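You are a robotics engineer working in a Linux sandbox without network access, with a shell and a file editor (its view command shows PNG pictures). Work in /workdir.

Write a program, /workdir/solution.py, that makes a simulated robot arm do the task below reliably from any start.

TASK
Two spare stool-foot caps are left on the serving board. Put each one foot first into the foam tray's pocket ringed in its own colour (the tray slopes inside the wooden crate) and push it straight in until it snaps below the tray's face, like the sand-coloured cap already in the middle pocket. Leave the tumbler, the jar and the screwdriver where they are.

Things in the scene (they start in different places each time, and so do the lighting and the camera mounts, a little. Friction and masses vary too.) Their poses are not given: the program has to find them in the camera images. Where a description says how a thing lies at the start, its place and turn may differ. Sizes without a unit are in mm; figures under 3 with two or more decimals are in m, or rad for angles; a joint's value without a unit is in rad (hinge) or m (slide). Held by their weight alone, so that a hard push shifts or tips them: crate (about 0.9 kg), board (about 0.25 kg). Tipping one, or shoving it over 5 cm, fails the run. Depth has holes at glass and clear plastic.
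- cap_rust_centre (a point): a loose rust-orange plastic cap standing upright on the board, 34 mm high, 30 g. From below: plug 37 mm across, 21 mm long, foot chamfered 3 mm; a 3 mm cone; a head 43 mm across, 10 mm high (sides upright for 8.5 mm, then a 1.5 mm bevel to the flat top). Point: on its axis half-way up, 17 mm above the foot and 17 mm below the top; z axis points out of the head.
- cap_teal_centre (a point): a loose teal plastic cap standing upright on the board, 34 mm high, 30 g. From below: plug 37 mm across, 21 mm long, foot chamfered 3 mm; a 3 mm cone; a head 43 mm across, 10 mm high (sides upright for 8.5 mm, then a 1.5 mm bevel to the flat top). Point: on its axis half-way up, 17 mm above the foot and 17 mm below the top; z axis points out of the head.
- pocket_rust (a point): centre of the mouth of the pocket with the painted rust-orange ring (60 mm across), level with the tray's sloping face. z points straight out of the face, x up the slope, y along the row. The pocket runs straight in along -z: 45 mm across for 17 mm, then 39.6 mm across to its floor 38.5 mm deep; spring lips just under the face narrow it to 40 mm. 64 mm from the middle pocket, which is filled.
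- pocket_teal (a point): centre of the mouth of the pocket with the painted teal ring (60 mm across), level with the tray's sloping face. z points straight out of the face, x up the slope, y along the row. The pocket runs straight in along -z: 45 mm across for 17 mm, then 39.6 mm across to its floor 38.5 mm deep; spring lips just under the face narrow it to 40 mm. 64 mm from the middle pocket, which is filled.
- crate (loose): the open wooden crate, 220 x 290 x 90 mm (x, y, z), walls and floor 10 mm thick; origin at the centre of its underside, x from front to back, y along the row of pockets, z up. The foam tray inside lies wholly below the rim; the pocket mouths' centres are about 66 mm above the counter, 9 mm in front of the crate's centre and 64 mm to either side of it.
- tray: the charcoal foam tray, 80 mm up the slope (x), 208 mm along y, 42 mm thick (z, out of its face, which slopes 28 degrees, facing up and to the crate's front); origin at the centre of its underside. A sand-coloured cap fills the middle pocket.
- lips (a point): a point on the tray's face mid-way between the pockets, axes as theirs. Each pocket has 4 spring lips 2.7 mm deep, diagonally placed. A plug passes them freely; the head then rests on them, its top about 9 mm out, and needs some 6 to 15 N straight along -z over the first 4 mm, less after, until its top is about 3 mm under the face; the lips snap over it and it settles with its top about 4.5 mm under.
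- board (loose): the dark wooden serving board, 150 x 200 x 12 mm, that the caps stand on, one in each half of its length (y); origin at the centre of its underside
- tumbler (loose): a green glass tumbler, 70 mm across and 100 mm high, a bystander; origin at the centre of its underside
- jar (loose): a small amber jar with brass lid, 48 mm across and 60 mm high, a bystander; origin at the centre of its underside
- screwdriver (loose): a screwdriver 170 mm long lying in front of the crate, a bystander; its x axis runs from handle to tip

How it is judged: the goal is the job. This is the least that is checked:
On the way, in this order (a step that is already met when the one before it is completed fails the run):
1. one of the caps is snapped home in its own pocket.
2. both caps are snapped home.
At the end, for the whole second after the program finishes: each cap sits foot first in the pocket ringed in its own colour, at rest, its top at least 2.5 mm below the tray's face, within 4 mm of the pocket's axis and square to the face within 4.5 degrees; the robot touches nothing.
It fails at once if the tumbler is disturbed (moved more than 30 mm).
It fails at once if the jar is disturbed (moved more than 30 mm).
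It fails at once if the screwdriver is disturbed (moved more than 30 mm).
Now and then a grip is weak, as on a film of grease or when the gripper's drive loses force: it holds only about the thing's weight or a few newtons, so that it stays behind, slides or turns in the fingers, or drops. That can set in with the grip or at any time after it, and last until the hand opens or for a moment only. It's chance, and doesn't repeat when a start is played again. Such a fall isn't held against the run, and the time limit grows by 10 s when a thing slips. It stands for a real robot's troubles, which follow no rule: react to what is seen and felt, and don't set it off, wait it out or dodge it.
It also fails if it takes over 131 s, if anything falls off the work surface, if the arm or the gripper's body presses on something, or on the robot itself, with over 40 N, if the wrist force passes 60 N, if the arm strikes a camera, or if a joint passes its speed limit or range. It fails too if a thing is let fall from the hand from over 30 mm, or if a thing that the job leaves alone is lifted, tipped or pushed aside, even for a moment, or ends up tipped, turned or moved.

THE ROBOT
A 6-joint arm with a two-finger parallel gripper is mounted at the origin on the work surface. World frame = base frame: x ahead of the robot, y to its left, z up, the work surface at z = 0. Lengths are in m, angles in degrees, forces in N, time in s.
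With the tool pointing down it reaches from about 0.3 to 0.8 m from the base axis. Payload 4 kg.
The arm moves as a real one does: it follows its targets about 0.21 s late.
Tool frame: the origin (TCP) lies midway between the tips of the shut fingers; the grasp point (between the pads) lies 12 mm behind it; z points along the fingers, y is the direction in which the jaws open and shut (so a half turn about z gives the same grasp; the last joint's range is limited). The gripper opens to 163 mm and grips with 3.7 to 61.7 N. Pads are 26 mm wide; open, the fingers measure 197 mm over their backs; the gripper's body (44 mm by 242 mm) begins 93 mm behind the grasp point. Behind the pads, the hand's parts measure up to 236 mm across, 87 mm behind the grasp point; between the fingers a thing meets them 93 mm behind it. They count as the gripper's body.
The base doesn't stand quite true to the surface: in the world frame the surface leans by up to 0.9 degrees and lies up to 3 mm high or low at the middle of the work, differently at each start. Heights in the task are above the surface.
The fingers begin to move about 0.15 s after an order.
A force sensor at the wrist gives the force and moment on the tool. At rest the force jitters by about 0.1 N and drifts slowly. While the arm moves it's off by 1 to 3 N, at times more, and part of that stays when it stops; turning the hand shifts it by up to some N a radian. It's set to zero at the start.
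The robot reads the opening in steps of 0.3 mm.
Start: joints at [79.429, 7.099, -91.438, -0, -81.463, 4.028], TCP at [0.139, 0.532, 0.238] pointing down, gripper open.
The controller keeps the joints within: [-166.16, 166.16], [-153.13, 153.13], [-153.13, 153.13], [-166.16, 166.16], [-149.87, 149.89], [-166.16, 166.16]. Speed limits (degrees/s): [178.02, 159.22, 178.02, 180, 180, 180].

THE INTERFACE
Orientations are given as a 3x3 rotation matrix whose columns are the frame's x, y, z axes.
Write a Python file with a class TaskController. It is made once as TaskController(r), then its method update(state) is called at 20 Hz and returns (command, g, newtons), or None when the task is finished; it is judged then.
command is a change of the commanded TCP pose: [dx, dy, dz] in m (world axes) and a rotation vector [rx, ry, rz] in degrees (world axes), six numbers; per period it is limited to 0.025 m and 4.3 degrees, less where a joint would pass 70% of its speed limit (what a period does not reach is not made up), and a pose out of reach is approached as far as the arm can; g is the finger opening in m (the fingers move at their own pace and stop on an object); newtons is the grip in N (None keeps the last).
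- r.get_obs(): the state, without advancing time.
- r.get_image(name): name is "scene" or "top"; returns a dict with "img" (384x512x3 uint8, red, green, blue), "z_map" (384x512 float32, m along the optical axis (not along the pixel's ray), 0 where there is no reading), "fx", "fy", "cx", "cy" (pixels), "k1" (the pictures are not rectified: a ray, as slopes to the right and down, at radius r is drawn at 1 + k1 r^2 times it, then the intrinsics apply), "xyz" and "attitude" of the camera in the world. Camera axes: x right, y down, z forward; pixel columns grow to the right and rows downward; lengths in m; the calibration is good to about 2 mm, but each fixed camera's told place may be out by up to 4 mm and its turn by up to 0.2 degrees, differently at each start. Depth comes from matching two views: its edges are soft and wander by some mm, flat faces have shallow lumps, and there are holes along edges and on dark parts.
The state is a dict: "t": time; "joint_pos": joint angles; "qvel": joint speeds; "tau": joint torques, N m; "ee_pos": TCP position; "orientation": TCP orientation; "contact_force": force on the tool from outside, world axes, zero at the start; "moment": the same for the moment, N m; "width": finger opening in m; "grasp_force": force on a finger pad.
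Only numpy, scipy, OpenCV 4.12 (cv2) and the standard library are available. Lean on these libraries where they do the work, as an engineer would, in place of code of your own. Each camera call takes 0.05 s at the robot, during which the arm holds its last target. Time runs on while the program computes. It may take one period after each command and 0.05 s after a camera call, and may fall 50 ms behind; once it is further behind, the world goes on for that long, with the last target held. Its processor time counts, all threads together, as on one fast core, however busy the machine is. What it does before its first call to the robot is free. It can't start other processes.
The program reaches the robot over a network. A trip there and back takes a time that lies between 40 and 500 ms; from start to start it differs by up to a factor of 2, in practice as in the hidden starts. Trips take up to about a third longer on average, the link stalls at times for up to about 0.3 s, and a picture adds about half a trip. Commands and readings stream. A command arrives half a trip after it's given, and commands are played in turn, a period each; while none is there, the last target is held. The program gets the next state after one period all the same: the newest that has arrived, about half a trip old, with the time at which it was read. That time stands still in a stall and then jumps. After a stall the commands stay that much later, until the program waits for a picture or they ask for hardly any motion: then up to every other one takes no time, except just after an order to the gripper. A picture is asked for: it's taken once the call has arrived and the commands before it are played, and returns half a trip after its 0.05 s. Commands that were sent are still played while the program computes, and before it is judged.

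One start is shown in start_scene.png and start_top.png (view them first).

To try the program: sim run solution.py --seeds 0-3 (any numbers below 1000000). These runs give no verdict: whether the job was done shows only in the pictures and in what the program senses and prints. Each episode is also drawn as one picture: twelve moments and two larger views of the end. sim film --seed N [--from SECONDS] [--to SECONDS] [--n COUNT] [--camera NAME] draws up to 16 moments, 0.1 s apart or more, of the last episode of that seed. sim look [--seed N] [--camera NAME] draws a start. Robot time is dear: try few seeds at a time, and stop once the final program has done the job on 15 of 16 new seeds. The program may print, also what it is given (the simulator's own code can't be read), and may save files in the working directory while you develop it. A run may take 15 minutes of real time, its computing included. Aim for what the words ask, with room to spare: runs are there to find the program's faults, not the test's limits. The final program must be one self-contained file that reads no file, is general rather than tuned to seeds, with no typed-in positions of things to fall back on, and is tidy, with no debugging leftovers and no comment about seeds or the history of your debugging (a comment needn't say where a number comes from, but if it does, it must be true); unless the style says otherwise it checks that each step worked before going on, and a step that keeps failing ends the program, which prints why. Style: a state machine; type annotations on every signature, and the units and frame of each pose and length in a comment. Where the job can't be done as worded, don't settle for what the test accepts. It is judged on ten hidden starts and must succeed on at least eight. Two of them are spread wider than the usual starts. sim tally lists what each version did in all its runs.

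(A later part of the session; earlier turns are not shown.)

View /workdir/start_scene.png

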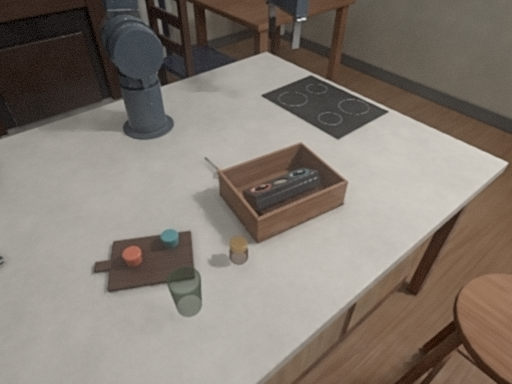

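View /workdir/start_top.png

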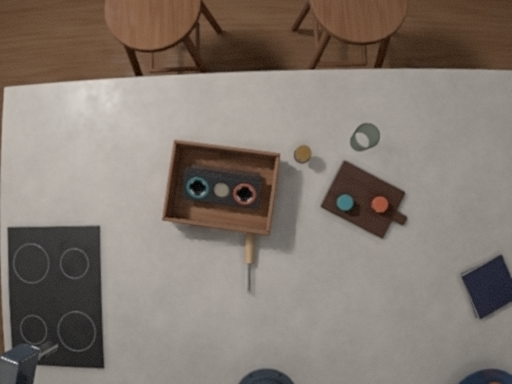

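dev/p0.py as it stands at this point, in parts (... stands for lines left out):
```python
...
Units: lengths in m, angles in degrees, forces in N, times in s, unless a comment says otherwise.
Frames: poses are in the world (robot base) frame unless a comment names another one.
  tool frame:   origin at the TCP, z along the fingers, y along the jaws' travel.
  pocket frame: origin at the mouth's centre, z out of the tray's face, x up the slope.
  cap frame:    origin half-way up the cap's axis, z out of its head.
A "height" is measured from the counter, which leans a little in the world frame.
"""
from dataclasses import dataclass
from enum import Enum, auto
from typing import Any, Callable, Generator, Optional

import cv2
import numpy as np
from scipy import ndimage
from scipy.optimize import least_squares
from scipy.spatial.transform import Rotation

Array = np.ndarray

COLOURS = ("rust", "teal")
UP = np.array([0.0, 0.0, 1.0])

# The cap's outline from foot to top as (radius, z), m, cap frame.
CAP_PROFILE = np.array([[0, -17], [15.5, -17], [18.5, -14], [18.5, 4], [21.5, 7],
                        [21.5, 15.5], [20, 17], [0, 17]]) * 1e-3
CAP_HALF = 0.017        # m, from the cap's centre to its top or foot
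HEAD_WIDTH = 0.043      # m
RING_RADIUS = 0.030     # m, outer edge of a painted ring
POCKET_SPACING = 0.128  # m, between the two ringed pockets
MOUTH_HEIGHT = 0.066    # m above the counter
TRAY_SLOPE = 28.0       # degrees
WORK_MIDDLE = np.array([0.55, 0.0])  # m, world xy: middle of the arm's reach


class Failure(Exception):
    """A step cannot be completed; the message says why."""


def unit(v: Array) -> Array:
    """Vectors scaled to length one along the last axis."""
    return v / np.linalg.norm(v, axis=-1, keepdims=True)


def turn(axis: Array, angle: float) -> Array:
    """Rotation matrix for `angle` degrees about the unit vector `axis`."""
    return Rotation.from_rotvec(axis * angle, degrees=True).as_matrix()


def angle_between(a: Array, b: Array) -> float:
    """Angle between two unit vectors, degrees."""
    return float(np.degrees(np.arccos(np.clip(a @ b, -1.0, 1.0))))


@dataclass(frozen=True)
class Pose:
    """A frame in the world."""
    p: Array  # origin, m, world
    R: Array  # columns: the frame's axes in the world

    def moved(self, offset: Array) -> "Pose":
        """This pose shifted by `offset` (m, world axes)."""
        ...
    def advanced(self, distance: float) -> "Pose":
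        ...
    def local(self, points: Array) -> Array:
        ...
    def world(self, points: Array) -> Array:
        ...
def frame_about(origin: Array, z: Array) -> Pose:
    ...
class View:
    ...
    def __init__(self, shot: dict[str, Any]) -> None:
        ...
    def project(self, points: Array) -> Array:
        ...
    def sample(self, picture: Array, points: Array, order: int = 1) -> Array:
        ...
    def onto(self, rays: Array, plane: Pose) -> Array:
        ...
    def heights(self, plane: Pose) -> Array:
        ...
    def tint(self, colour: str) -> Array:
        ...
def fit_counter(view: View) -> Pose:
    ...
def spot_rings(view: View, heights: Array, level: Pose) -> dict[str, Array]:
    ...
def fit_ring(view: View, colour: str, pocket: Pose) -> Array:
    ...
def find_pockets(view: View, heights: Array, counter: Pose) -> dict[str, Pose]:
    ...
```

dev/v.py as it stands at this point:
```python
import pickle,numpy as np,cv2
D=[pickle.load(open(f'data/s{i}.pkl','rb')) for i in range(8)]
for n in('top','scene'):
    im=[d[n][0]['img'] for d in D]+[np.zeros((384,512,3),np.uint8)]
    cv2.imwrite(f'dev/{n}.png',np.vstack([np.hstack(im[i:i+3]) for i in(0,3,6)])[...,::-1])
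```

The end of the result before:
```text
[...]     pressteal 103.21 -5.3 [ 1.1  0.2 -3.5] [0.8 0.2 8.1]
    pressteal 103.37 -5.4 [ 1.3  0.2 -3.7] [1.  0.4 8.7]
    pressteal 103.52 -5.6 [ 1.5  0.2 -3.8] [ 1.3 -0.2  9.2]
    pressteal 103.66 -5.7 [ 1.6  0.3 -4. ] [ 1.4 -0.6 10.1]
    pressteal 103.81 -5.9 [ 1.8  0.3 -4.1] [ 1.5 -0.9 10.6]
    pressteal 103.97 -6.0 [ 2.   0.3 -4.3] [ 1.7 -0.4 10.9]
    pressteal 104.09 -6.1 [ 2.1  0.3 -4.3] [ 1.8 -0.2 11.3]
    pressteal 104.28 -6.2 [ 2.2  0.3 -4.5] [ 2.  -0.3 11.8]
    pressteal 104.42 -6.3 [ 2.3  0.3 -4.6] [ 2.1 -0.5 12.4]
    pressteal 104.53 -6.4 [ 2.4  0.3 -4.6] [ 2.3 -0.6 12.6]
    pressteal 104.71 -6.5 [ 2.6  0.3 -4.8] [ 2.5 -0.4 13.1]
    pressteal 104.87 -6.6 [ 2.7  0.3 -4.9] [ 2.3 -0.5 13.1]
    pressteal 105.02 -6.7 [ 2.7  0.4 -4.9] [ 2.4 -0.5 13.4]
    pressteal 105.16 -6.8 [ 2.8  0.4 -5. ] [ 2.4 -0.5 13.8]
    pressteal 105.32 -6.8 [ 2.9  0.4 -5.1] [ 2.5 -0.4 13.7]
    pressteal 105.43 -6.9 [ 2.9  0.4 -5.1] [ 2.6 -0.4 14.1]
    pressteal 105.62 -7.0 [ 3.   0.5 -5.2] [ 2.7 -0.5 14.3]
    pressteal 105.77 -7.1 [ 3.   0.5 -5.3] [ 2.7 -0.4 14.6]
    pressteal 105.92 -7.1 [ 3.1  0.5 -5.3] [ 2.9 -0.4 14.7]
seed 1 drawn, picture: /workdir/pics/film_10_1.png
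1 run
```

```bash
cd /workdir; cat > dev/v4.py <<'E'
import pickle,glob
from p0 import *
im,log=pickle.load(open(glob.glob('data/e1_*')[0],'rb'));R=[[],[]]
for tag,st,a,b in im[1:]:
    for k,c in enumerate((a,b)):
        uv=View(c).project(np.array([.6,.21,.08]))
        R[k].append(cv2.resize(cv2.getRectSubPix(c['img'],(96,72),tuple(uv.round()+.5))[...,::-1],None,fx=5,fy=5,interpolation=cv2.INTER_CUBIC))
cv2.imwrite('dev/a.png',np.vstack([np.hstack(R[k][j:j+4]) for j in(0,4) for k in(0,1)]))
E
python3 dev/v4.py
```

View /workdir/dev/a.png

View /workdir/pics/film_10_1.png

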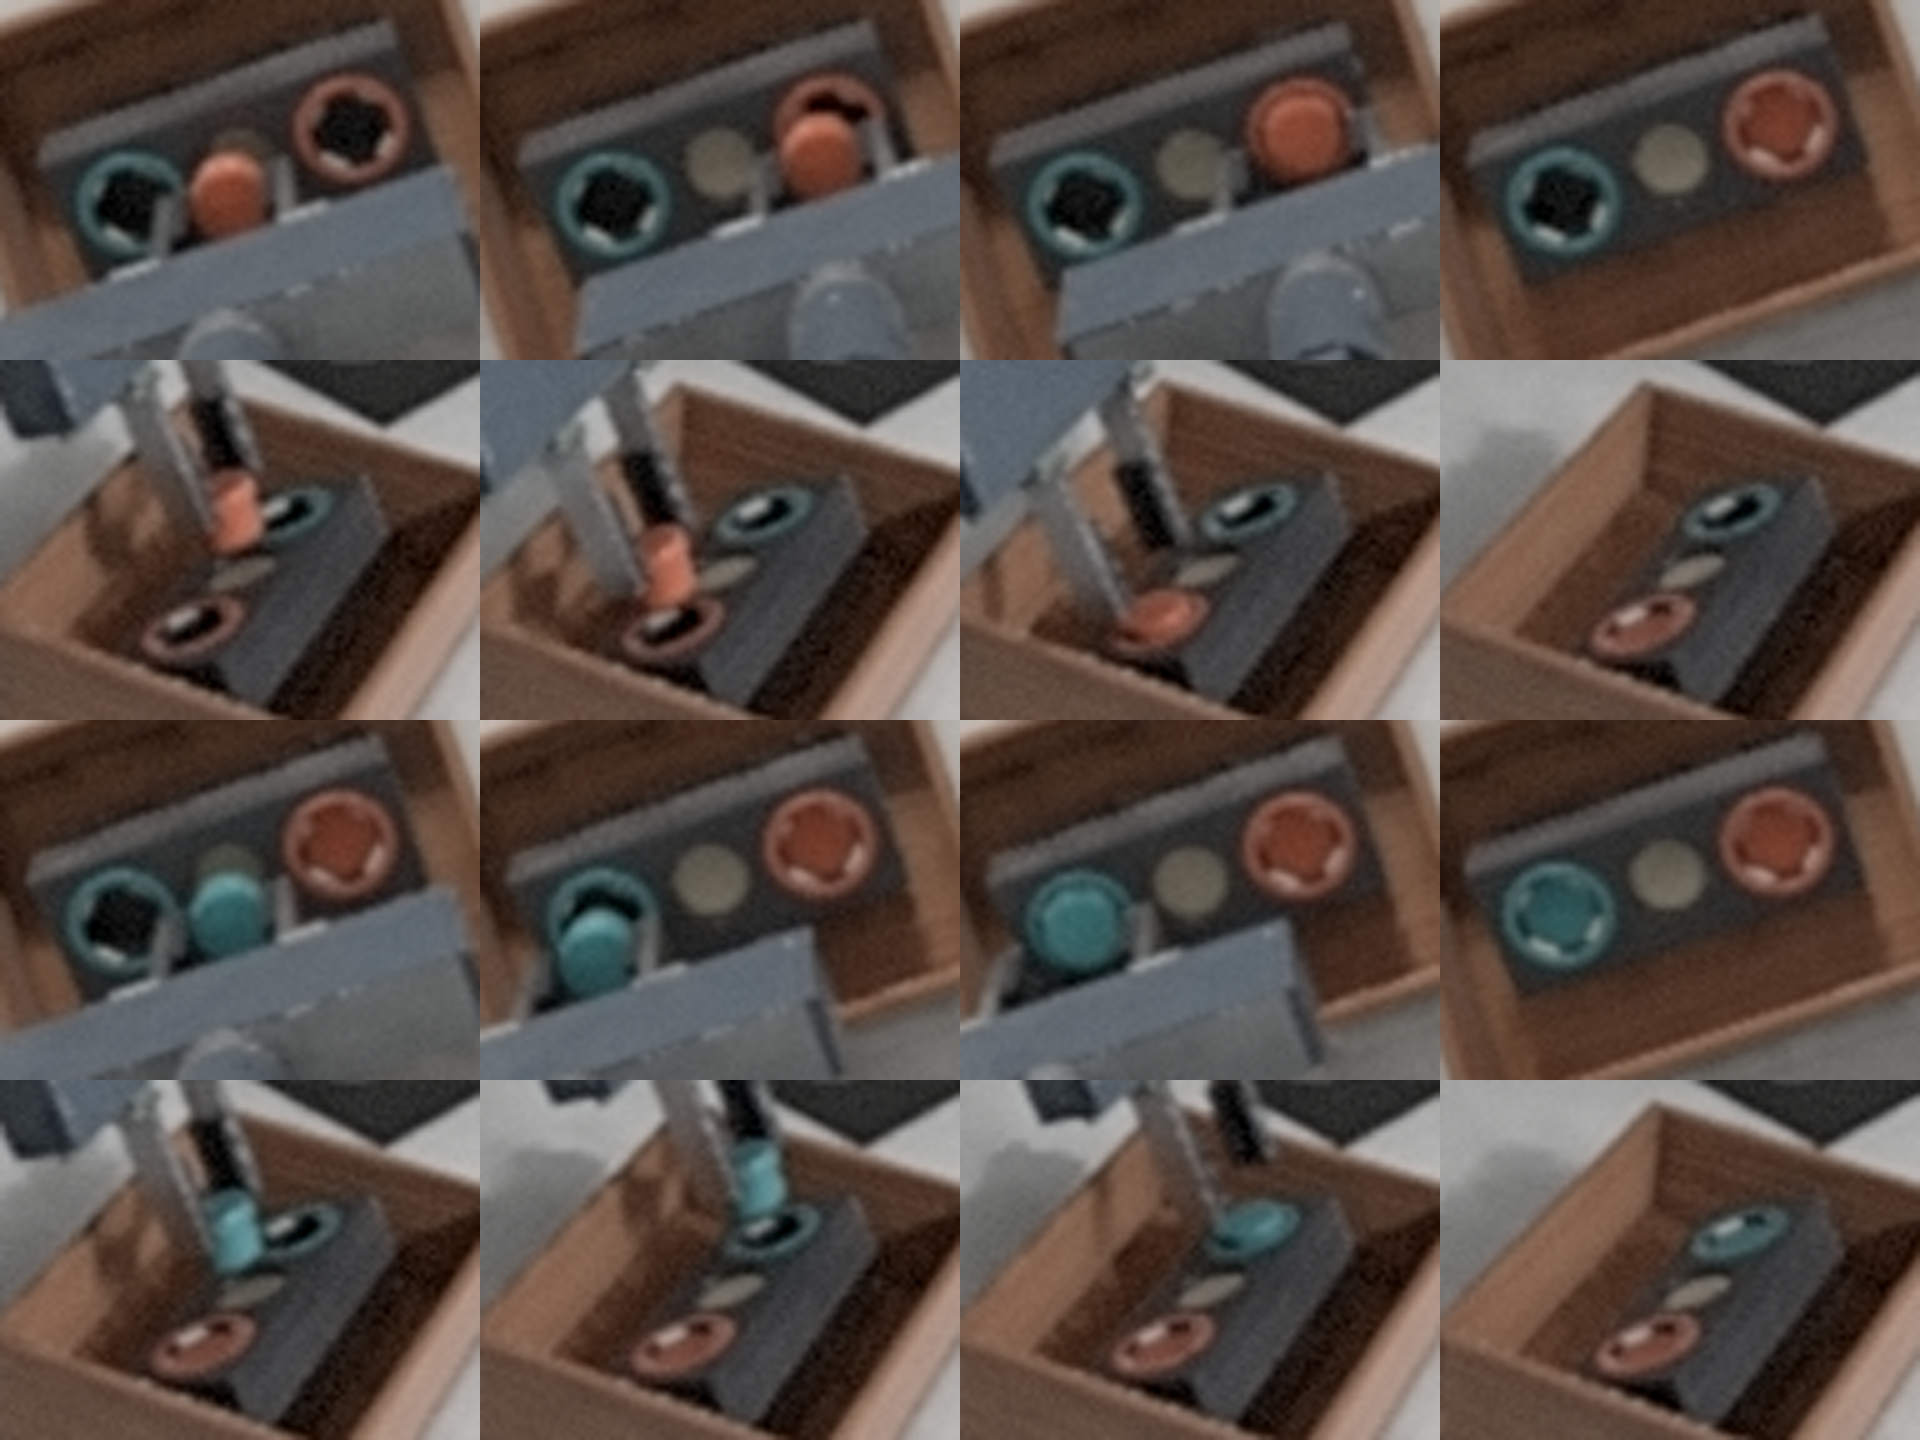

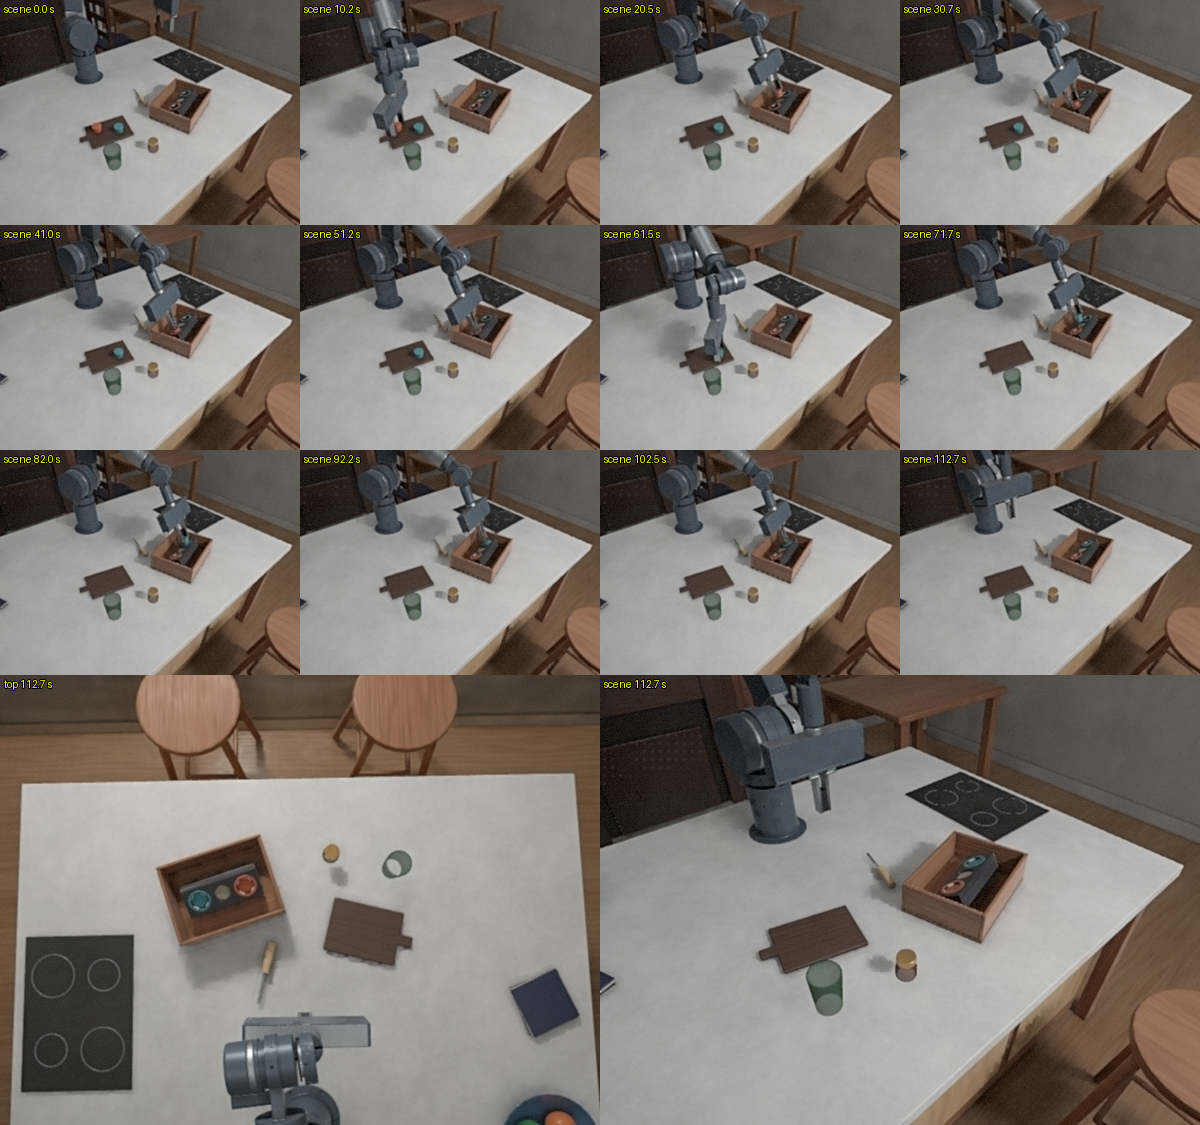

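```bash
cd /workdir; cat > dev/p1.py <<'E'


def standing_out(view: View, heights: Array, colour: str, pocket: Pose) -> Optional[float]:
    """How far (m) the top of a cap of this colour stands out of the pocket; None if none is in it."""
    face = pocket.local(view.onto(view.rays, pocket))
    radius = np.hypot(face[..., 0], face[..., 1])
    inside, paint = radius < 0.013, abs(radius - 0.026) < 0.002
    out = (heights[inside] - MOUTH_HEIGHT - face[inside, 0] * pocket.R[2, 0]) * pocket.R[2, 2]
    brightness = view.ycc[..., 0]
    filled = (view.tint(colour)[inside] > 0.14) & (brightness[inside] > 0.55 * np.median(brightness[paint]))
    if filled.mean() < 0.7 or np.mean(abs(out - 0.004) < 0.017) < 0.7:
        return None
    return float(np.nanmedian(out))


def spot_cap(view: View, heights: Array, colour: str, counter: Pose) -> Array:
    """The middle of a loose cap's upper surface, roughly; m, world."""
    reach = np.hypot(view.points[..., 0], view.points[..., 1])
    possible = (heights > 0.02) & (heights < 0.14) & (view.points[..., 0] > 0.15) & (reach < 0.9)
    tint = view.tint(colour)
    score = cv2.GaussianBlur(tint * possible, (0, 0), 3)
    peak = np.unravel_index(score.argmax(), score.shape)
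    if score[peak] < 0.16:
        raise Failure(f"the {colour} cap cannot be seen")
    strength = tint * view.ycc[..., 0]
    rows, columns = np.indices(score.shape)
    near = possible & (np.hypot(rows - peak[0], columns - peak[1]) < 12)
    blob = near & (strength > 0.55 * np.percentile(strength[near], 90))
    return view.onto(view.rays[blob].mean(0), counter.advanced(np.percentile(heights[blob], 65)))


def cap_outlines(cap: Pose, eye: Array) -> list[Array]:
    """The cap's convex parts as point sets (m, world), in back-to-front order as seen from `eye`."""
    around = np.radians(np.arange(0, 360, 10))
    radius, z = CAP_PROFILE[:, :1], CAP_PROFILE[:, 1:]
    circles = cap.world(np.dstack([radius * np.cos(around), radius * np.sin(around), z + 0 * around]))
    plug, head = circles[:3].reshape(-1, 3), circles[2:].reshape(-1, 3)
    return [plug, head, circles[-1]] if cap.local(eye)[2] > 0 else [head, plug, circles[0]]


def hand_boxes(opening: float) -> Array:
    """(Centre, half size) of the hand's parts, m, tool frame: -y finger and pad, +y pad and finger, body, wrist."""
    fingers = [[[0, side * (opening / 2 + 0.012), -0.05], [0.013, 0.0035, 0.05]] for side in (-1, 1)]
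    pads = [[[0, side * (opening / 2 + 0.0043), -0.025], [0.013, 0.0043, 0.025]] for side in (-1, 1)]
    return np.array([fingers[0], *pads, fingers[1],
                     [[0, 0, -0.14], [0.022, 0.121, 0.041]], [[0, 0, -0.29], [0.055, 0.075, 0.11]]])


class Patch:
    """The pixels round a cap in one view, which a drawing of the cap is matched against."""

    SIZE = 36  # pixels
    FINE = 5   # drawing samples per pixel and direction

    def __init__(self, view: View, centre: Array, backdrop: Optional[View] = None) -> None:
        """`centre` (m, world) is near the cap's; `backdrop` is the same view without the cap."""
        self.view = view
        corner = np.round(view.project(centre) - self.SIZE / 2).astype(int)
        self.corner = np.clip(corner, 0, np.array(view.depth.shape[::-1]) - self.SIZE)
        window = tuple(slice(start, start + self.SIZE) for start in self.corner[::-1])
        self.pixels = view.ycc[window]
        if backdrop is not None:
            self.behind = backdrop.ycc[window]
        else:
            radius = 0.032 * view.focal[0] / view.camera.local(centre)[2]  # pixels
            hole = np.hypot(*(np.indices(self.pixels.shape[:2]) - self.SIZE / 2)) < radius
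            filled = cv2.inpaint(view.rgb[window].astype(np.uint8), hole.astype(np.uint8), 2, cv2.INPAINT_NS)
            self.behind = cv2.cvtColor(filled.astype(np.float32), cv2.COLOR_RGB2YCrCb)

    def mismatch(self, outlines: list[Array]) -> Array:
        """Pixel residuals left by convex shapes (m, world) drawn back to front in their best-fitting shades."""
        size, fine = self.SIZE, self.FINE
        labels = np.zeros((size * fine, size * fine), np.uint8)
        for label, points in enumerate(outlines, 1):
            corners = ((self.view.project(points) - self.corner + 0.5) * fine - 0.5) * 16
            cv2.fillConvexPoly(labels, cv2.convexHull(corners.astype(np.int32)), label, cv2.LINE_8, 4)
        cover = np.dstack([cv2.resize((labels == label).astype(np.float32), (size, size), interpolation=cv2.INTER_AREA)
                           for label in range(len(outlines) + 1)])
        ramp = np.linspace(-1, 1, size, dtype=np.float32)
        sharp, soft = cv2.GaussianBlur(cover, (0, 0), 0.6), cv2.GaussianBlur(cover, (0, 0), 1.6)
        shaded = np.dstack([sharp, sharp * ramp[:, None], sharp * ramp[:, None, None]])
        residuals = []
        for channel, (layers, weight) in enumerate(((shaded, 1.0), (soft, 1.5), (soft, 1.5))):
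            design = np.dstack([layers, layers[..., 0] * self.behind[..., channel]]).reshape(size * size, -1).astype(float)
            seen = self.pixels[..., channel].ravel() - self.pixels[..., channel].mean()
            shades = np.linalg.solve(design.T @ design + 0.3 * np.eye(design.shape[1]), design.T @ seen)
            residuals.append(weight * (design @ shades - seen))
        return np.concatenate(residuals)


def best_match(mismatch: Callable[[Array], Array], count: int, rounds: int = 12) -> tuple[Array, float]:
    """The `count` offsets, each in units that move an outline by about 1 mm, that match best; and the cost."""
    def slopes(x: Array) -> Array:
        return np.column_stack([mismatch(x + step) - mismatch(x - step) for step in 0.5 * np.eye(count)])

    fit = least_squares(mismatch, np.zeros(count), slopes, loss="soft_l1", f_scale=6.0,
                        x_scale=4.0, ftol=2e-3, max_nfev=rounds)
    return fit.x, fit.cost


def locate_in_view(view: View, colour: str, guess: Array) -> Optional[Array]:
    """`guess` (m, world) slid across the line of sight onto the nearby cap-coloured blob; None without one."""
    across = frame_about(guess, unit(view.camera.p - guess))
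    points = view.onto(view.rays, across)
    near = np.linalg.norm(points - guess, axis=-1) < 0.036
    tint = view.tint(colour)[near]
    if not near.any() or np.mean(tint > 0.18) < 0.2:
        return None
    return np.average(points[near], axis=0, weights=(tint > 0.18) * tint * view.ycc[near, 0])


def fit_held_cap(views: list[View], backdrops: list[View], tool: Pose) -> tuple[Array, float]:
    """Where the top camera shows the held cap, less where the arm has it (m, world axes, level);
    and how far the cap has turned in the fingers (degrees about the tool's y)."""
    signs = np.array(list(product((-1, 1), repeat=3)))
    hand = [tool.world(centre + signs * half) for centre, half in hand_boxes(HEAD_WIDTH)[:5]]
    pivot = tool.advanced(0.006 - GRIP_DEPTH).p  # the middle of the head's gripped sides
    patches = [Patch(view, tool.advanced(CAP_HALF - GRIP_DEPTH).p, backdrop) for view, backdrop in zip(views, backdrops)]

    def mismatch(patch: Patch, shift: Array, turned: float) -> Array:
        eye = patch.view.camera.p
        cap = Pose(pivot, turn(tool.R[:, 1], turned) @ tool.R).advanced(CAP_HALF - 0.006)
        jaws = hand[:4] if tool.local(eye)[1] > 0 else hand[3::-1]
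        parts = jaws[:2] + cap_outlines(frame_about(cap.p, -cap.R[:, 2]), eye) + jaws[2:] + hand[4:]
        return patch.mismatch([part + shift for part in parts])

    top, side = patches
    turned = 3 * best_match(lambda x: mismatch(side, side.view.camera.R[:, :2] @ x[:2] * 1e-3, 3 * x[2]), 3)[0][2]
    shift = best_match(lambda x: mismatch(top, np.append(x, 0) * 1e-3, 0.0), 2)[0]
    return np.append(shift, 0) * 1e-3, turned


def heading(yaw: float, tilt: float) -> Array:
    """Unit vector (world) that leans `tilt` degrees from straight down towards the bearing `yaw`."""
    return Rotation.from_euler("ZY", [yaw, -tilt], degrees=True).apply(-UP)


def fit_fallen_cap(top: View, side: View, colour: str, surface: Array) -> Pose:
    """The frame of a cap that may lie any way up; `surface` (m, world) is the middle of its upper side."""
    centre = surface + unit(surface - top.camera.p) * CAP_HALF
    sightings = [(top, centre), (side, locate_in_view(side, colour, centre))]
    patches = [(Patch(view, point), point) for view, point in sightings if point is not None]

    def match(axis: Array, starts: list[Array], rounds: int) -> tuple[float, Array, list[Array]]:
        cost, points = 0.0, []
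        for (patch, _), start in zip(patches, starts):
            camera = patch.view.camera
            across = camera.R[:, :2] * 1e-3
            parts = cap_outlines(frame_about(start, axis), camera.p)
            shift, part_cost = best_match(lambda x: patch.mismatch([part + across @ x for part in parts]), 2, rounds)
            cost += part_cost
            points.append(start + across @ shift)
        return cost, axis, points

    def best_of(angles: list[tuple[float, float]], starts: list[Array]) -> tuple[float, float, list[Array]]:
        fits = [match(-heading(*pair), starts, 3) for pair in angles]
        best = int(np.argmin([fit[0] for fit in fits]))
        return *angles[best], fits[best][2]

    tilts = (LYING_TILT,) if surface[2] < 0.066 else (TRAY_SLOPE, LYING_TILT - 20, LYING_TILT + 20, 180 - TRAY_SLOPE)
    yaw, tilt, points = best_of([(0, 0), (0, 180), *product(range(0, 360, 30), tilts)], [point for _, point in patches])
    if 0 < tilt < 180:
        yaw, tilt, points = best_of([(yaw + step, tilt) for step in range(-18, 19, 6)], points)
    return frame_about(points[0], -heading(yaw, tilt))


def find_obstacles(view: View, heights: Array, counter: Pose) -> Array:
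    """Points (m, world) on and inside whatever stands on the counter; glass shows as holes in the depth."""
    smooth = cv2.medianBlur(np.nan_to_num(heights).astype(np.float32), 3)
    solid = (smooth > 0.019) & (smooth < 0.13)
    tops = [view.onto(view.rays[solid], counter)]
    tops[0] += (view.camera.p - tops[0]) * (smooth[solid] / counter.local(view.camera.p)[2])[:, None]
    glass = ndimage.binary_opening(np.isnan(heights) & (view.rgb[..., 1] > view.rgb[..., 0] + 4)
                                   & (view.ycc[..., 0] > 50), np.ones((3, 3)))
    tops.append(view.onto(view.rays[glass], counter.advanced(TUMBLER_HEIGHT)))
    points = np.vstack(tops)
    return np.vstack([points * [1, 1, share] for share in (1.0, 0.8, 0.6, 0.4)])


# ---------------------------------------------------------------- grasp planning

@dataclass(frozen=True)
class Waypoint:
    """A pose of the tool with its jaws level with the counter."""
    p: Array           # TCP, m, world
    yaw: float         # degrees: bearing of the tool's x axis
    tilt: float = 0.0  # degrees: lean of the fingers from straight down towards that bearing

    def pose(self, counter: Pose) -> Pose:
        """The tool frame in the world."""
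        lean = Rotation.from_euler("ZYX", [self.yaw, -self.tilt, 180], degrees=True)
        return Pose(self.p, counter.R @ lean.as_matrix())

    def moved(self, offset: Array) -> "Waypoint":
        """This waypoint shifted by `offset` (m, world axes)."""
        return Waypoint(self.p + offset, self.yaw, self.tilt)

    def raised(self) -> "Waypoint":
        """This waypoint lifted straight up to the travelling level."""
        return self.moved(UP * max(TRAVEL_Z - self.p[2], 0.0))

    def vector(self) -> Array:
        """x, y, z (m, world), yaw and tilt (degrees)."""
        return np.array([*self.p, self.yaw, self.tilt])


def bearing(v: Array) -> float:
    """Direction of a world vector about the vertical, degrees."""
    return float(np.degrees(np.arctan2(v[1], v[0])))


def clearance(tool: Pose, opening: float, obstacles: Array) -> float:
    """Least distance (m) from the hand to the obstacle points (m, world), up to AMPLE_CLEARANCE."""
    points = tool.local(obstacles)
    points = points[np.all(abs(points[:, :2]) < [0.07, 0.14], axis=1)]
    gaps = [(abs(points - centre) - half).max(axis=1) for centre, half in hand_boxes(opening)]
    return float(np.min(gaps, initial=AMPLE_CLEARANCE))


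def reachable(tool: Pose) -> bool:
    """Whether the wrist is within reach and the hand is well away from lining up with the forearm."""
    wrist = tool.advanced(-HAND_LENGTH).p
    return 0.25 < np.hypot(*wrist[:2]) < 0.82 and tool.R[:2, 2] @ unit(wrist[:2]) < 0.52


def plan_centring(top: Array, counter: Pose, obstacles: Array, final_yaw: float) -> Optional[tuple[float, float]]:
    """Yaws (degrees) for two squeezes at right angles on an upright cap whose top is at `top` (m, world)."""
    yaws = bearing(top) + np.arange(-135, 136, 15)
    room = [clearance(Waypoint(top - UP * CENTRING_DEPTH, yaw).pose(counter), OPEN, obstacles) for yaw in yaws]
    sweeps = [(min(room[i:i + 7]), yaws[i], yaws[i + 6]) for i in range(len(yaws) - 6)]
    sweeps += [(gap, last, first) for gap, first, last in sweeps]
    gap, first, last = max(sweeps, key=lambda s: (s[0], -abs(s[2] - final_yaw) - 0.5 * abs(s[1])))
    return (first, last) if gap > 0.004 else None


def plan_set_down(spot: Array, tilt: float, held: Array, counter: Pose, obstacles: Array) -> Optional[Waypoint]:
    """The roomiest waypoint with this tilt that puts the point `held` (m, tool frame) at `spot` (m, world)."""
    options = []
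    for swing in range(-105, 106, 15):
        waypoint = Waypoint(spot, bearing(spot) + swing, tilt)
        waypoint = waypoint.moved(-waypoint.pose(counter).R @ held)
        tool = waypoint.pose(counter)
        if reachable(tool) and (gap := clearance(tool, OPEN, obstacles)) > 0.004:
            options.append((gap, -abs(swing), waypoint))
    return max(options, key=lambda option: option[:2])[2] if options else None


def plan_rescue(cap: Pose, spots: list[Array], counter: Pose, obstacles: Array) -> tuple[Waypoint, Waypoint]:
    """A grasp on a fallen cap, and a set-down on one of `spots` (m, world, on the board) that leaves it
    upright if one turn of the hand can, or else nearer to upright."""
    foot = -cap.R[:, 2]
    on_end = abs(foot[2]) > 0.97
    swings = np.arange(-90, 91, 15) if on_end else (bearing(foot) - bearing(cap.p) + np.arange(0, 360, 90) + 180) % 360 - 180
    options = []
    for swing, tilt in product(swings[abs(swings) <= 105], range(-50, 51, 5)):
        yaw = bearing(cap.p) + swing
        grasp = Waypoint(cap.advanced(0.006).p + heading(yaw, tilt) * 0.007, yaw, tilt)
        lowest = grasp.p[2] - 0.013 * abs(np.sin(np.radians(tilt)))
        grasp = grasp.moved(UP * max(0.0, cap.p[2] - 0.012 - lowest))
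        tool = grasp.pose(counter)
        if not reachable(tool) or (gap := clearance(tool, NARROW, obstacles)) <= 0:
            continue
        if abs(foot @ tool.R[:, 1]) > 0.3:  # jaws on its two ends: it can be moved but not turned
            outcomes = [(LYING_TILT, tilt)]
        else:
            cap_tilt = np.degrees(np.arctan2(foot @ heading(yaw, 90), -foot[2]))
            outcomes = [(abs(goal), (tilt + goal - cap_tilt + 180) % 360 - 180) for goal in (0, -90, 90, 180)]
        options += [((gap < 0.002, goal, max(abs(tilt), abs(end_tilt)) - 3000 * gap), grasp, end_tilt)
                    for goal, end_tilt in outcomes if abs(end_tilt) <= 63]
    for (_, goal, _), grasp, end_tilt in sorted(options, key=lambda option: option[0]):
        lift = CAP_HALF if goal in (0, 180) else HEAD_WIDTH / 2
        for spot in spots:
            place = plan_set_down(spot + UP * lift, end_tilt, grasp.pose(counter).local(cap.p), counter, obstacles)
            if place is not None:
                return grasp, place
    raise Failure("the fingers cannot get round the fallen cap")


# ---------------------------------------------------------------- the state machine

class State(Enum):
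    SURVEY = auto()    # look, check the work so far and choose the next job
    GRASP = auto()     # centre an upright cap between the fingers and grip its head
    CARRY = auto()     # take it over the tray
    SIGHT = auto()     # see it in the hand, to tie the top camera to the arm
    INSERT = auto()    # put its plug into the pocket and let go
    PRESS = auto()     # push it home with the shut fingers
    RESCUE = auto()    # pick up a fallen cap
    SET_DOWN = auto()  # stand the held cap on the board
    WITHDRAW = auto()  # get out of the cameras' way
    DONE = auto()


class TaskController:
    """Each state is a generator that yields one command a period and returns the next state."""

    def __init__(self, r: Any) -> None:
        self.robot = r
        self.obs: dict[str, Any] = r.get_obs()
        self.commanded = self.tool()  # where the commands sent so far put the tool, world
        self.waypoint = Waypoint(self.commanded.p, bearing(self.commanded.R[:, 0]))
        self.opening = OPEN           # m
        self.grip = GRIP_FORCE        # N
        self.holding = False
        self.counter = Pose(np.zeros(3), np.eye(3))  # world; z is the counter's normal
        self.bias = np.zeros(3)       # m, world axes: add to what the top camera shows to get the arm's frame
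        self.views: list[View] = []   # top and side views with the arm out of the way
        self.obstacles = np.empty((0, 3))    # m, world
        self.pockets: dict[str, Pose] = {}   # world, without the bias
        self.homes: dict[str, Array] = {}    # m, world, without the bias: where the caps' feet first stood
        self.touched: set[str] = set()       # caps that may no longer stand as they did at the start
        self.pressed: set[str] = set()       # caps that were felt going all the way in
        self.colour = COLOURS[0]             # the cap being worked on
        self.cap = self.counter              # its frame at the last survey, world
        self.yaws = (0.0, 0.0)               # degrees: the two squeezes planned for it
        self.place: Optional[Waypoint] = None  # where to stand it down if need be
        self.machine = self.run()

    def update(self, state: dict[str, Any]) -> Optional[tuple[Array, float, float]]:
        """One control period."""
        self.obs = state
        command = next(self.machine, None)
        return None if command is None else (command, self.opening, self.grip)

    def run(self) -> Steps[None]:
        """Step through the states; after a failure make the hand safe and look again."""
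        handlers = {State.SURVEY: self.survey, State.GRASP: self.grasp, State.CARRY: self.carry,
                    State.SIGHT: self.sight, State.INSERT: self.insert, State.PRESS: self.press,
                    State.RESCUE: self.rescue, State.SET_DOWN: self.set_down, State.WITHDRAW: self.withdraw}
        failures: Counter[tuple[State, str]] = Counter()
        state = State.SURVEY
        while state is not State.DONE:
            try:
                state = yield from handlers[state]()
            except Failure as failure:
                self.report(f"{state.name} failed: {failure}")
                failures[state, self.colour] += 1
                if failures[state, self.colour] >= MAX_TRIES:
                    self.report(f"giving up: {state.name} failed {MAX_TRIES} times")
                    return
                state = State.SET_DOWN if self.holding else State.WITHDRAW
        self.report("both caps are home")

    def report(self, message: str) -> None:
        """Print a message with the time."""
        print(f"{self.obs['t']:6.1f} s  {message}")

    # ---- states

    def survey(self) -> Steps[State]:
        """Find the pockets and the first cap that is not yet home."""
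        yield from self.settle(0.02)
        top = self.look("top")
        seen_counter = fit_counter(top)
        heights = top.heights(seen_counter)
        if not self.homes:
            self.views = [top, self.look("scene")]
            other = fit_counter(self.views[1])
            # The cameras give the counter's lean well, but its level less surely than it is known already.
            level = np.clip(0.15 * (seen_counter.p[2] + other.p[2]), -0.002, 0.002)
            self.counter = frame_about(np.array([*WORK_MIDDLE, level]), unit(seen_counter.R[:, 2] + other.R[:, 2]))
            tops = self.counter.advanced(BOARD_HEIGHT + 2 * CAP_HALF)
            self.homes = {colour: top.onto(spot_cap(top, heights, colour, self.counter) - top.camera.p, tops)
                          - UP * 2 * CAP_HALF for colour in COLOURS}
        self.views[0] = top
        self.pockets = find_pockets(top, heights, self.counter)
        for colour in COLOURS:
            self.colour = colour
            out = standing_out(top, heights, colour, self.pockets[colour])
            if out is None:
                return self.plan_pick(top, heights)
            if colour not in self.pressed or out > 0:
                return State.PRESS
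            self.report(f"the {colour} cap's top is seen {-out * 1000:.1f} mm under the face")
        return State.DONE

    def plan_pick(self, top: View, heights: Array) -> State:
        """Locate the loose cap and decide whether it can be gripped for the pocket as it stands."""
        self.pressed.discard(self.colour)
        surface = spot_cap(top, heights, self.colour, self.counter)
        cap = Pose(self.homes[self.colour], self.counter.R).advanced(CAP_HALF)
        if self.colour in self.touched or np.hypot(*(surface - cap.p)[:2]) > 0.003:
            cap = fit_fallen_cap(top, self.look("scene"), self.colour, surface)
        self.touched.add(self.colour)
        obstacles = find_obstacles(top, heights, self.counter)
        self.obstacles = obstacles[np.linalg.norm((obstacles - cap.p)[:, :2], axis=1) > 0.031] + self.bias
        self.cap = cap.moved(self.bias)
        if angle_between(cap.R[:, 2], UP) < 5:
            yaws = plan_centring(self.cap.advanced(CAP_HALF).p, self.counter, self.obstacles, self.on_axis(0).yaw)
            if yaws is not None:
                self.yaws = yaws
                return State.GRASP
        return State.RESCUE

    def grasp(self) -> Steps[State]:
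        """A light squeeze and then a grip at right angles to it leave the cap on the tool's axis."""
        top = self.cap.advanced(CAP_HALF).p
        centring = Waypoint(top - UP * CENTRING_DEPTH, self.yaws[0])
        self.place = Waypoint(top - UP * GRIP_DEPTH, self.yaws[1])
        self.opening = OPEN
        yield from self.move(centring.raised(), centring)
        yield from self.settle(0.003)
        yield from self.squeeze(CENTRING_FORCE)
        yield from self.release(OPEN)
        yield from self.move(self.place)
        yield from self.pause(0.3)
        yield from self.take_hold()
        if abs(self.obs["width"] - HEAD_WIDTH) > 0.002:
            yield from self.release(OPEN)
            raise Failure("the fingers did not close squarely on the head")
        return State.CARRY

    def carry(self) -> Steps[State]:
        """Hold the cap over the middle pocket, where no ring of its own colour lies behind it."""
        middle = sum(pocket.p for pocket in self.pockets.values()) / 2
        show = self.on_axis(0.04).moved(middle - self.pockets[self.colour].p)
        yield from self.move(self.waypoint.raised(), show.raised(), show)
        yield from self.settle(0.0015)
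        return State.SIGHT

    def sight(self) -> Steps[State]:
        """The top camera's error at the held cap is also its error at the pockets just below."""
        side, top = self.look("scene"), self.look("top")
        yield from self.pause(PERIOD)
        shift, turned = fit_held_cap([top, side], self.views, self.tool().moved(-self.bias))
        self.report(f"the {self.colour} cap is seen {np.round(shift[:2] * 1000, 1)} mm off, turned {turned:.0f} degrees")
        if abs(turned) > 12 or np.linalg.norm(self.bias - shift) > 0.014:
            raise Failure("the cap has moved in the fingers")
        self.bias = self.bias - shift
        return State.INSERT

    def insert(self) -> Steps[State]:
        """Feed the plug in until the fingertips are just clear of the face, and let go."""
        yield from self.move(self.on_axis(0.036), self.on_axis(0.026))
        yield from self.settle(0.002)
        rest = self.obs["contact_force"]
        yield from self.feel(self.on_axis(0.005), rest, lead=0.005, limit=12.0, slack=0.0015)
        if self.pocket().local(self.obs["ee_pos"])[2] > 0.010:
            raise Failure("the plug did not go into the pocket")
        yield from self.release(NARROW)
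        return State.PRESS

    def press(self) -> Steps[State]:
        """Push the head through the lips; the place where they resist tells how far there is to go."""
        clear = self.on_axis(0.026)
        if np.linalg.norm(self.waypoint.p - clear.p) > 0.04:
            yield from self.move(clear.raised(), clear)
        else:
            yield from self.move(clear)
        yield from self.pause(0.2)
        self.opening, self.grip = 0.0, CENTRING_FORCE
        yield from self.wait_for(lambda: self.obs["width"] < 0.025, "the fingers did not shut")
        self.grip = GRIP_FORCE
        yield from self.move(self.on_axis(0.015))
        yield from self.settle(0.0015)
        pocket, rest = self.pocket(), self.obs["contact_force"]

        places, forces = yield from self.feel(self.on_axis(0.0), rest, lead=0.0035, limit=26.0, slack=0.002)
        places, forces = pocket.local(places), forces @ pocket.R[:, 2]
        face = places[np.argmax(forces > min(forces.max() / 2, 4.0)), 2] - LIP_CONTACT
        if forces.max() > 3.0 and abs(face) < 0.006:
            self.bias = self.bias + pocket.R[:, 2] * face
        # The crate may creep back under the push, taking the fingertips with it.
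        creep = np.clip(places[:, 0].max() - 0.0004, 0.0, 0.01) / pocket.R[2, 2]
        self.pockets[self.colour] = self.pockets[self.colour].moved(unit(pocket.R[:, 0] * [1, 1, 0]) * creep)

        yield from self.feel(self.on_axis(-SEATED_DEPTH), rest, lead=0.003, limit=22.0, slack=0.0006)
        depth = -self.pocket().local(self.obs["ee_pos"])[2]
        self.report(f"pushed the {self.colour} cap {depth * 1000:.1f} mm under the face; the lips took {forces.max():.0f} N")
        if depth < 0.003:
            raise Failure("the cap stopped short")
        self.pressed.add(self.colour)
        return State.WITHDRAW

    def rescue(self) -> Steps[State]:
        """Grip a cap that has toppled or is hemmed in, so as to put it back on the board."""
        self.report(f"fetching the {self.colour} cap, which lies {angle_between(self.cap.R[:, 2], UP):.0f} degrees from upright")
        spots = sorted((home + self.bias for home in self.homes.values()), key=lambda p: np.linalg.norm(p - self.cap.p))
        grasp, self.place = plan_rescue(self.cap, spots, self.counter, self.obstacles)
        self.opening = NARROW
        yield from self.move(grasp.raised(), grasp.moved(UP * 0.006))
        yield from self.settle(0.002)
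        yield from self.feel(grasp, self.obs["contact_force"], lead=0.004, limit=5.0, slack=0.0025)
        yield from self.take_hold()
        return State.SET_DOWN

    def set_down(self) -> Steps[State]:
        """Lower the held cap until it touches down, and let go."""
        above = self.place.moved(UP * 0.007)
        yield from self.move(*self.way_up(), above.raised(), above)
        yield from self.settle(0.003)
        yield from self.feel(self.place, self.obs["contact_force"], lead=0.003, limit=3.0, slack=0.0025)
        yield from self.release(OPEN)
        return State.WITHDRAW

    def withdraw(self) -> Steps[State]:
        """Rise clear and wait near the base."""
        yield from self.move(*self.way_up(), Waypoint(PARK, 0.0))
        return State.SURVEY

    # ---- where things are

    def look(self, camera: str) -> View:
        """A new picture."""
        return View(self.robot.get_image(camera))

    def tool(self) -> Pose:
        """The tool frame as last read, world."""
        return Pose(np.array(self.obs["ee_pos"]), np.array(self.obs["orientation"]))

    def pocket(self) -> Pose:
        """The current cap's pocket frame as the arm finds it, world."""
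        return self.pockets[self.colour].moved(self.bias)

    def on_axis(self, out: float) -> Waypoint:
        """Pointing into the current pocket, with the TCP `out` (m) above its mouth along its axis."""
        pocket = self.pocket()
        return Waypoint(pocket.advanced(out).p, bearing(pocket.R[:, 0] @ self.counter.R), TRAY_SLOPE)

    def way_up(self) -> list[Waypoint]:
        """The way to the travelling level, which starts along the pocket's axis if the hand is at a pocket."""
        if self.pockets and np.linalg.norm(self.waypoint.p - self.pocket().p) < 0.03:
            out = self.waypoint.moved(self.pocket().R[:, 2] * 0.04)
            return [out, out.raised()]
        return [self.waypoint.raised()]

    # ---- motions

    def command(self, waypoint: Waypoint) -> Steps[None]:
        """Spend one period ordering the tool to `waypoint`, and watch the grip."""
        goal, last = waypoint.pose(self.counter), self.commanded
        self.waypoint, self.commanded = waypoint, goal
        yield np.concatenate([goal.p - last.p, Rotation.from_matrix(goal.R @ last.R.T).as_rotvec(degrees=True)])
        if self.holding and self.obs["width"] < EMPTY_WIDTH:
            self.holding = False
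            raise Failure("the cap slipped out of the fingers")

    def pause(self, seconds: float) -> Steps[None]:
        """Hold still."""
        for _ in range(round(seconds / PERIOD)):
            yield from self.command(self.waypoint)

    def wait_for(self, condition: Callable[[], bool], complaint: str) -> Steps[None]:
        """Hold still until `condition` is met, or fail with `complaint`."""
        deadline = self.obs["t"] + PATIENCE
        while not condition():
            if self.obs["t"] > deadline:
                raise Failure(complaint)
            yield from self.command(self.waypoint)

    def settle(self, tolerance: float) -> Steps[None]:
        """Wait for the TCP to come within `tolerance` (m) of its target; make up once for clipped commands."""
        def arrived() -> bool:
            return np.linalg.norm(self.obs["ee_pos"] - self.waypoint.p) < tolerance

        try:
            yield from self.wait_for(arrived, "the arm fell short of its target")
        except Failure as failure:
            if np.linalg.norm(self.obs["contact_force"]) > 12 or abs(self.obs["qvel"]).max() > 1:
                raise
            self.report(str(failure))
            tool = self.tool()
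            spin = Rotation.from_matrix(self.commanded.R @ tool.R.T).as_rotvec(degrees=True)
            for _ in range(20):
                yield np.concatenate([self.commanded.p - tool.p, spin]) / 20
            yield from self.wait_for(arrived, "the arm cannot reach its target")

    def move(self, *waypoints: Waypoint) -> Steps[None]:
        """Pass through the waypoints, each leg easing in while the one before it eases out."""
        start = self.waypoint.vector()
        legs = np.diff([start, *(waypoint.vector() for waypoint in waypoints)], axis=0)
        lengths, angles = np.linalg.norm(legs[:, :3], axis=1), np.hypot(legs[:, 3], 1.5 * legs[:, 4])
        times = np.max([lengths / SPEED, np.sqrt(6 * lengths / ACCELERATION), angles / TURN_RATE], axis=0) + PERIOD
        begins = np.append(0, np.cumsum(times[:-1] - 0.4 * np.minimum(times[:-1], times[1:])))
        for t in np.arange(PERIOD, begins[-1] + times[-1] + PERIOD, PERIOD):
            share = np.clip((t - begins) / times, 0, 1)
            now = start + share ** 2 * (3 - 2 * share) @ legs
            yield from self.command(Waypoint(now[:3], *now[3:]))

    def feel(self, goal: Waypoint, rest: Array, lead: float, limit: float, slack: float) -> Steps[tuple[Array, Array]]:
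        """Creep to within `slack` (m) of `goal`, or until stuck or the force differs from `rest` by `limit` (N).

        The target never runs more than `lead` (m) ahead of the last reading, which bounds the force however
        late the readings are. Returns the TCP positions (m, world) and forces (N, world axes) on the way.
        """
        ordered = best = float(np.linalg.norm(self.waypoint.p - goal.p))  # m still to go
        back = (self.waypoint.p - goal.p) / max(ordered, 1e-9)
        places, forces, deadline = [], [], self.obs["t"] + PATIENCE
        while True:
            places.append(self.obs["ee_pos"])
            forces.append(self.obs["contact_force"] - rest)
            left = (places[-1] - goal.p) @ back
            if left < best - 0.0005:
                best, deadline = left, self.obs["t"] + PATIENCE
            if left < slack or np.linalg.norm(forces[-1]) > limit or self.obs["t"] > deadline:
                return np.array(places), np.array(forces)
            ordered = min(ordered, max(ordered - lead * 1.4 * PERIOD, left - lead, 0.0))
            yield from self.command(goal.moved(back * ordered))

    def squeeze(self, force: float) -> Steps[None]:
        """Shut the fingers with `force` (N), slowly enough to slide a cap without toppling it."""
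        self.grip = force
        while self.opening > EMPTY_WIDTH:
            self.opening -= 0.0025
            yield from self.command(self.waypoint)
        self.opening = 0.0
        yield from self.pause(0.15)

    def take_hold(self) -> Steps[None]:
        """Grip, and check that there is a cap between the fingers."""
        yield from self.squeeze(GRIP_FORCE)
        try:
            yield from self.wait_for(lambda: self.obs["grasp_force"] > GRIP_FORCE / 2 and self.obs["width"] > EMPTY_WIDTH,
                                     "the fingers got no firm hold")
        except Failure:
            yield from self.release(NARROW)
            raise
        self.holding = True

    def release(self, opening: float) -> Steps[None]:
        """Open the fingers to `opening` (m)."""
        self.holding, self.opening = False, opening
        yield from self.pause(0.4)
E
python3 - <<'E'
s=open('/workdir/dev/p0.py').read()
s=s.replace('from dataclasses','from collections import Counter\nfrom dataclasses').replace('from typing import Any, Callable, Generator, Optional','from itertools import product\nfrom typing import Any, Callable, Generator, Optional, TypeVar')
s=s.replace('Array = np.ndarray\n','Array = np.ndarray\nResult = TypeVar("Result")\nSteps = Generator[Array, None, Result]  # yields one arm command a period\n')
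s=s.replace('''[[0, -17], [15.5, -17], [18.5, -14], [18.5, 4], [21.5, 7],
                        [21.5, 15.5], [20, 17], [0, 17]]''','[[15.5, -17], [18.5, -14], [18.5, 4], [21.5, 7], [21.5, 15.5], [20, 17]]')
s=s.replace('''middle of the arm's reach
''','''middle of the arm's reach
BOARD_HEIGHT = 0.012    # m above the counter
TUMBLER_HEIGHT = 0.100  # m above the counter
LIP_CONTACT = 0.0085    # m: the cap's top stands this far out of the face as the lips take up the push
SEATED_DEPTH = 0.0045   # m: a seated cap's top lies this far under the face
HAND_LENGTH = 0.35      # m, roughly, from the wrist's centre to the TCP

PERIOD = 0.05           # s
SPEED = 0.30            # m/s, mean over a leg of a move
ACCELERATION = 1.2      # m/s^2
TURN_RATE = 55.0        # degrees/s, mean over a leg of a move
TRAVEL_Z = 0.15         # m, world: with the TCP here a held cap clears the crate and the tumbler
PARK = np.array([0.29, 0.0, 0.20])  # m, world: TCP place from which the arm hides nothing
OPEN = 0.070            # m, finger opening round a cap
NARROW = 0.058          # m, finger opening where room is short
EMPTY_WIDTH = 0.028     # m: fingers closer than this hold no cap
CENTRING_DEPTH = 0.022  # m, fingertips below the cap's top for the centring squeeze
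GRIP_DEPTH = 0.011      # m, fingertips below the cap's top for carrying
CENTRING_FORCE = 6.0    # N
GRIP_FORCE = 25.0       # N
AMPLE_CLEARANCE = 0.015  # m
PATIENCE = 2.0          # s allowed for something to show in the readings
MAX_TRIES = 4           # per state and cap
''')
open('/workdir/solution.py','w').write(s+open('/workdir/dev/p1.py').read())
E
cat > dev/t2.py <<'E'
import pickle,glob,time,sys
sys.path.insert(0,'.')
from solution import *
im,log=pickle.load(open(glob.glob('data/e1_*')[0],'rb'))
for tag,st,a,b in im:
    V=[View(a),View(b)];c=fit_counter(V[0]);h=V[0].heights(c);c0=Pose(c.p*[1,1,0],c.R)
    if tag[:4] in('star','park'):
        B=V;P=find_pockets(V[0],h,c0);print(tag,[(p.p*1e3).round(1) for p in P.values()])
    if tag[:3] in('mid','own'):
      for off in([0,0,0],[.006,-.005,0],[-.006,.005,0]):
        t=time.process_time();s,tu=fit_held_cap(V,B,Pose(st['ee_pos']+off,st['orientation']));print(tag,((s+off)*1e3).round(1),round(tu,1),round(time.process_time()-t,2))
    else: print(tag,[standing_out(V[0],h,k,P[k]) for k in COLOURS])
for i in range(8):
    d=pickle.load(open(f'data/s{i}.pkl','rb'));v=View(d['top'][0]);s=View(d['scene'][0]);c=fit_counter(v);h=v.heights(c);c0=Pose(c.p*[1,1,0],c.R)
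    O=find_obstacles(v,h,c0)
    for k in COLOURS:
        p=spot_cap(v,h,k,c0);t=time.process_time();f=fit_fallen_cap(v,s,k,p);t1=time.process_time()
        y=plan_centring(p,c0,O[np.linalg.norm((O-p)[:,:2],axis=1)>.031],0)
        print(i,k,(c0.local(p)*1e3).round(1),(c0.local(f.advanced(.017).p)*1e3).round(1),f.R[:,2].round(2),round(t1-t,2),np.round(y),len(O),round(time.process_time()-t1,2))
E
OMP_NUM_THREADS=1 python3 dev/t2.py
```

```text
start [array([627.2, 148.8,  65.4]), array([587.4, 269.9,  66.4])]
start [None, None]
midrust [-5.3  5.9  0. ] -0.5 0.07
midrust [-5.5  6.   0. ] -0.6 0.09
midrust [-5.2  6.2  0. ] -0.5 0.06
ownrust [-4.2  5.3  0. ] -0.1 0.06
ownrust [-4.3  5.1  0. ] 0.4 0.09
ownrust [-4.1  5.4  0. ] -2.5 0.07
relrust [0.008184533627967094, None]
parkrust [array([629.9, 154.7,  65.4]), array([589.4, 275.7,  66.4])]
parkrust [-0.005878652798050386, None]
midteal [-5.4  5.9  0. ] -3.7 0.08
midteal [-5.7  5.6  0. ] -2.4 0.1
midteal [-5.5  6.3  0. ] -7.2 0.06
ownteal [-4.6  5.5  0. ] 0.0 0.05
ownteal [-4.6  5.4  0. ] 0.7 0.1
ownteal [-4.8  6.   0. ] 0.7 0.08
relteal [-0.0053201476238733236, 0.010085905159607424]
parkteal [array([631.3, 156.7,  65.4]), array([593.1, 278.3,  66.4])]
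parkteal [-0.005430672972023021, -0.004283584322894583]
Traceback (most recent call last):
  File "/workdir/dev/t2.py", line 17, in <module>
    p=spot_cap(v,h,k,c0);t=time.process_time();f=fit_fallen_cap(v,s,k,p);t1=time.process_time()
                                                 ~~~~~~~~~~~~~~^^^^^^^^^
  File "/workdir/solution.py", line 376, in fit_fallen_cap
    tilts = (LYING_TILT,) if surface[2] < 0.066 else (TRAY_SLOPE, LYING_TILT - 20, LYING_TILT + 20, 180 - TRAY_SLOPE)
             ^^^^^^^^^^
NameError: name 'LYING_TILT' is not defined
```

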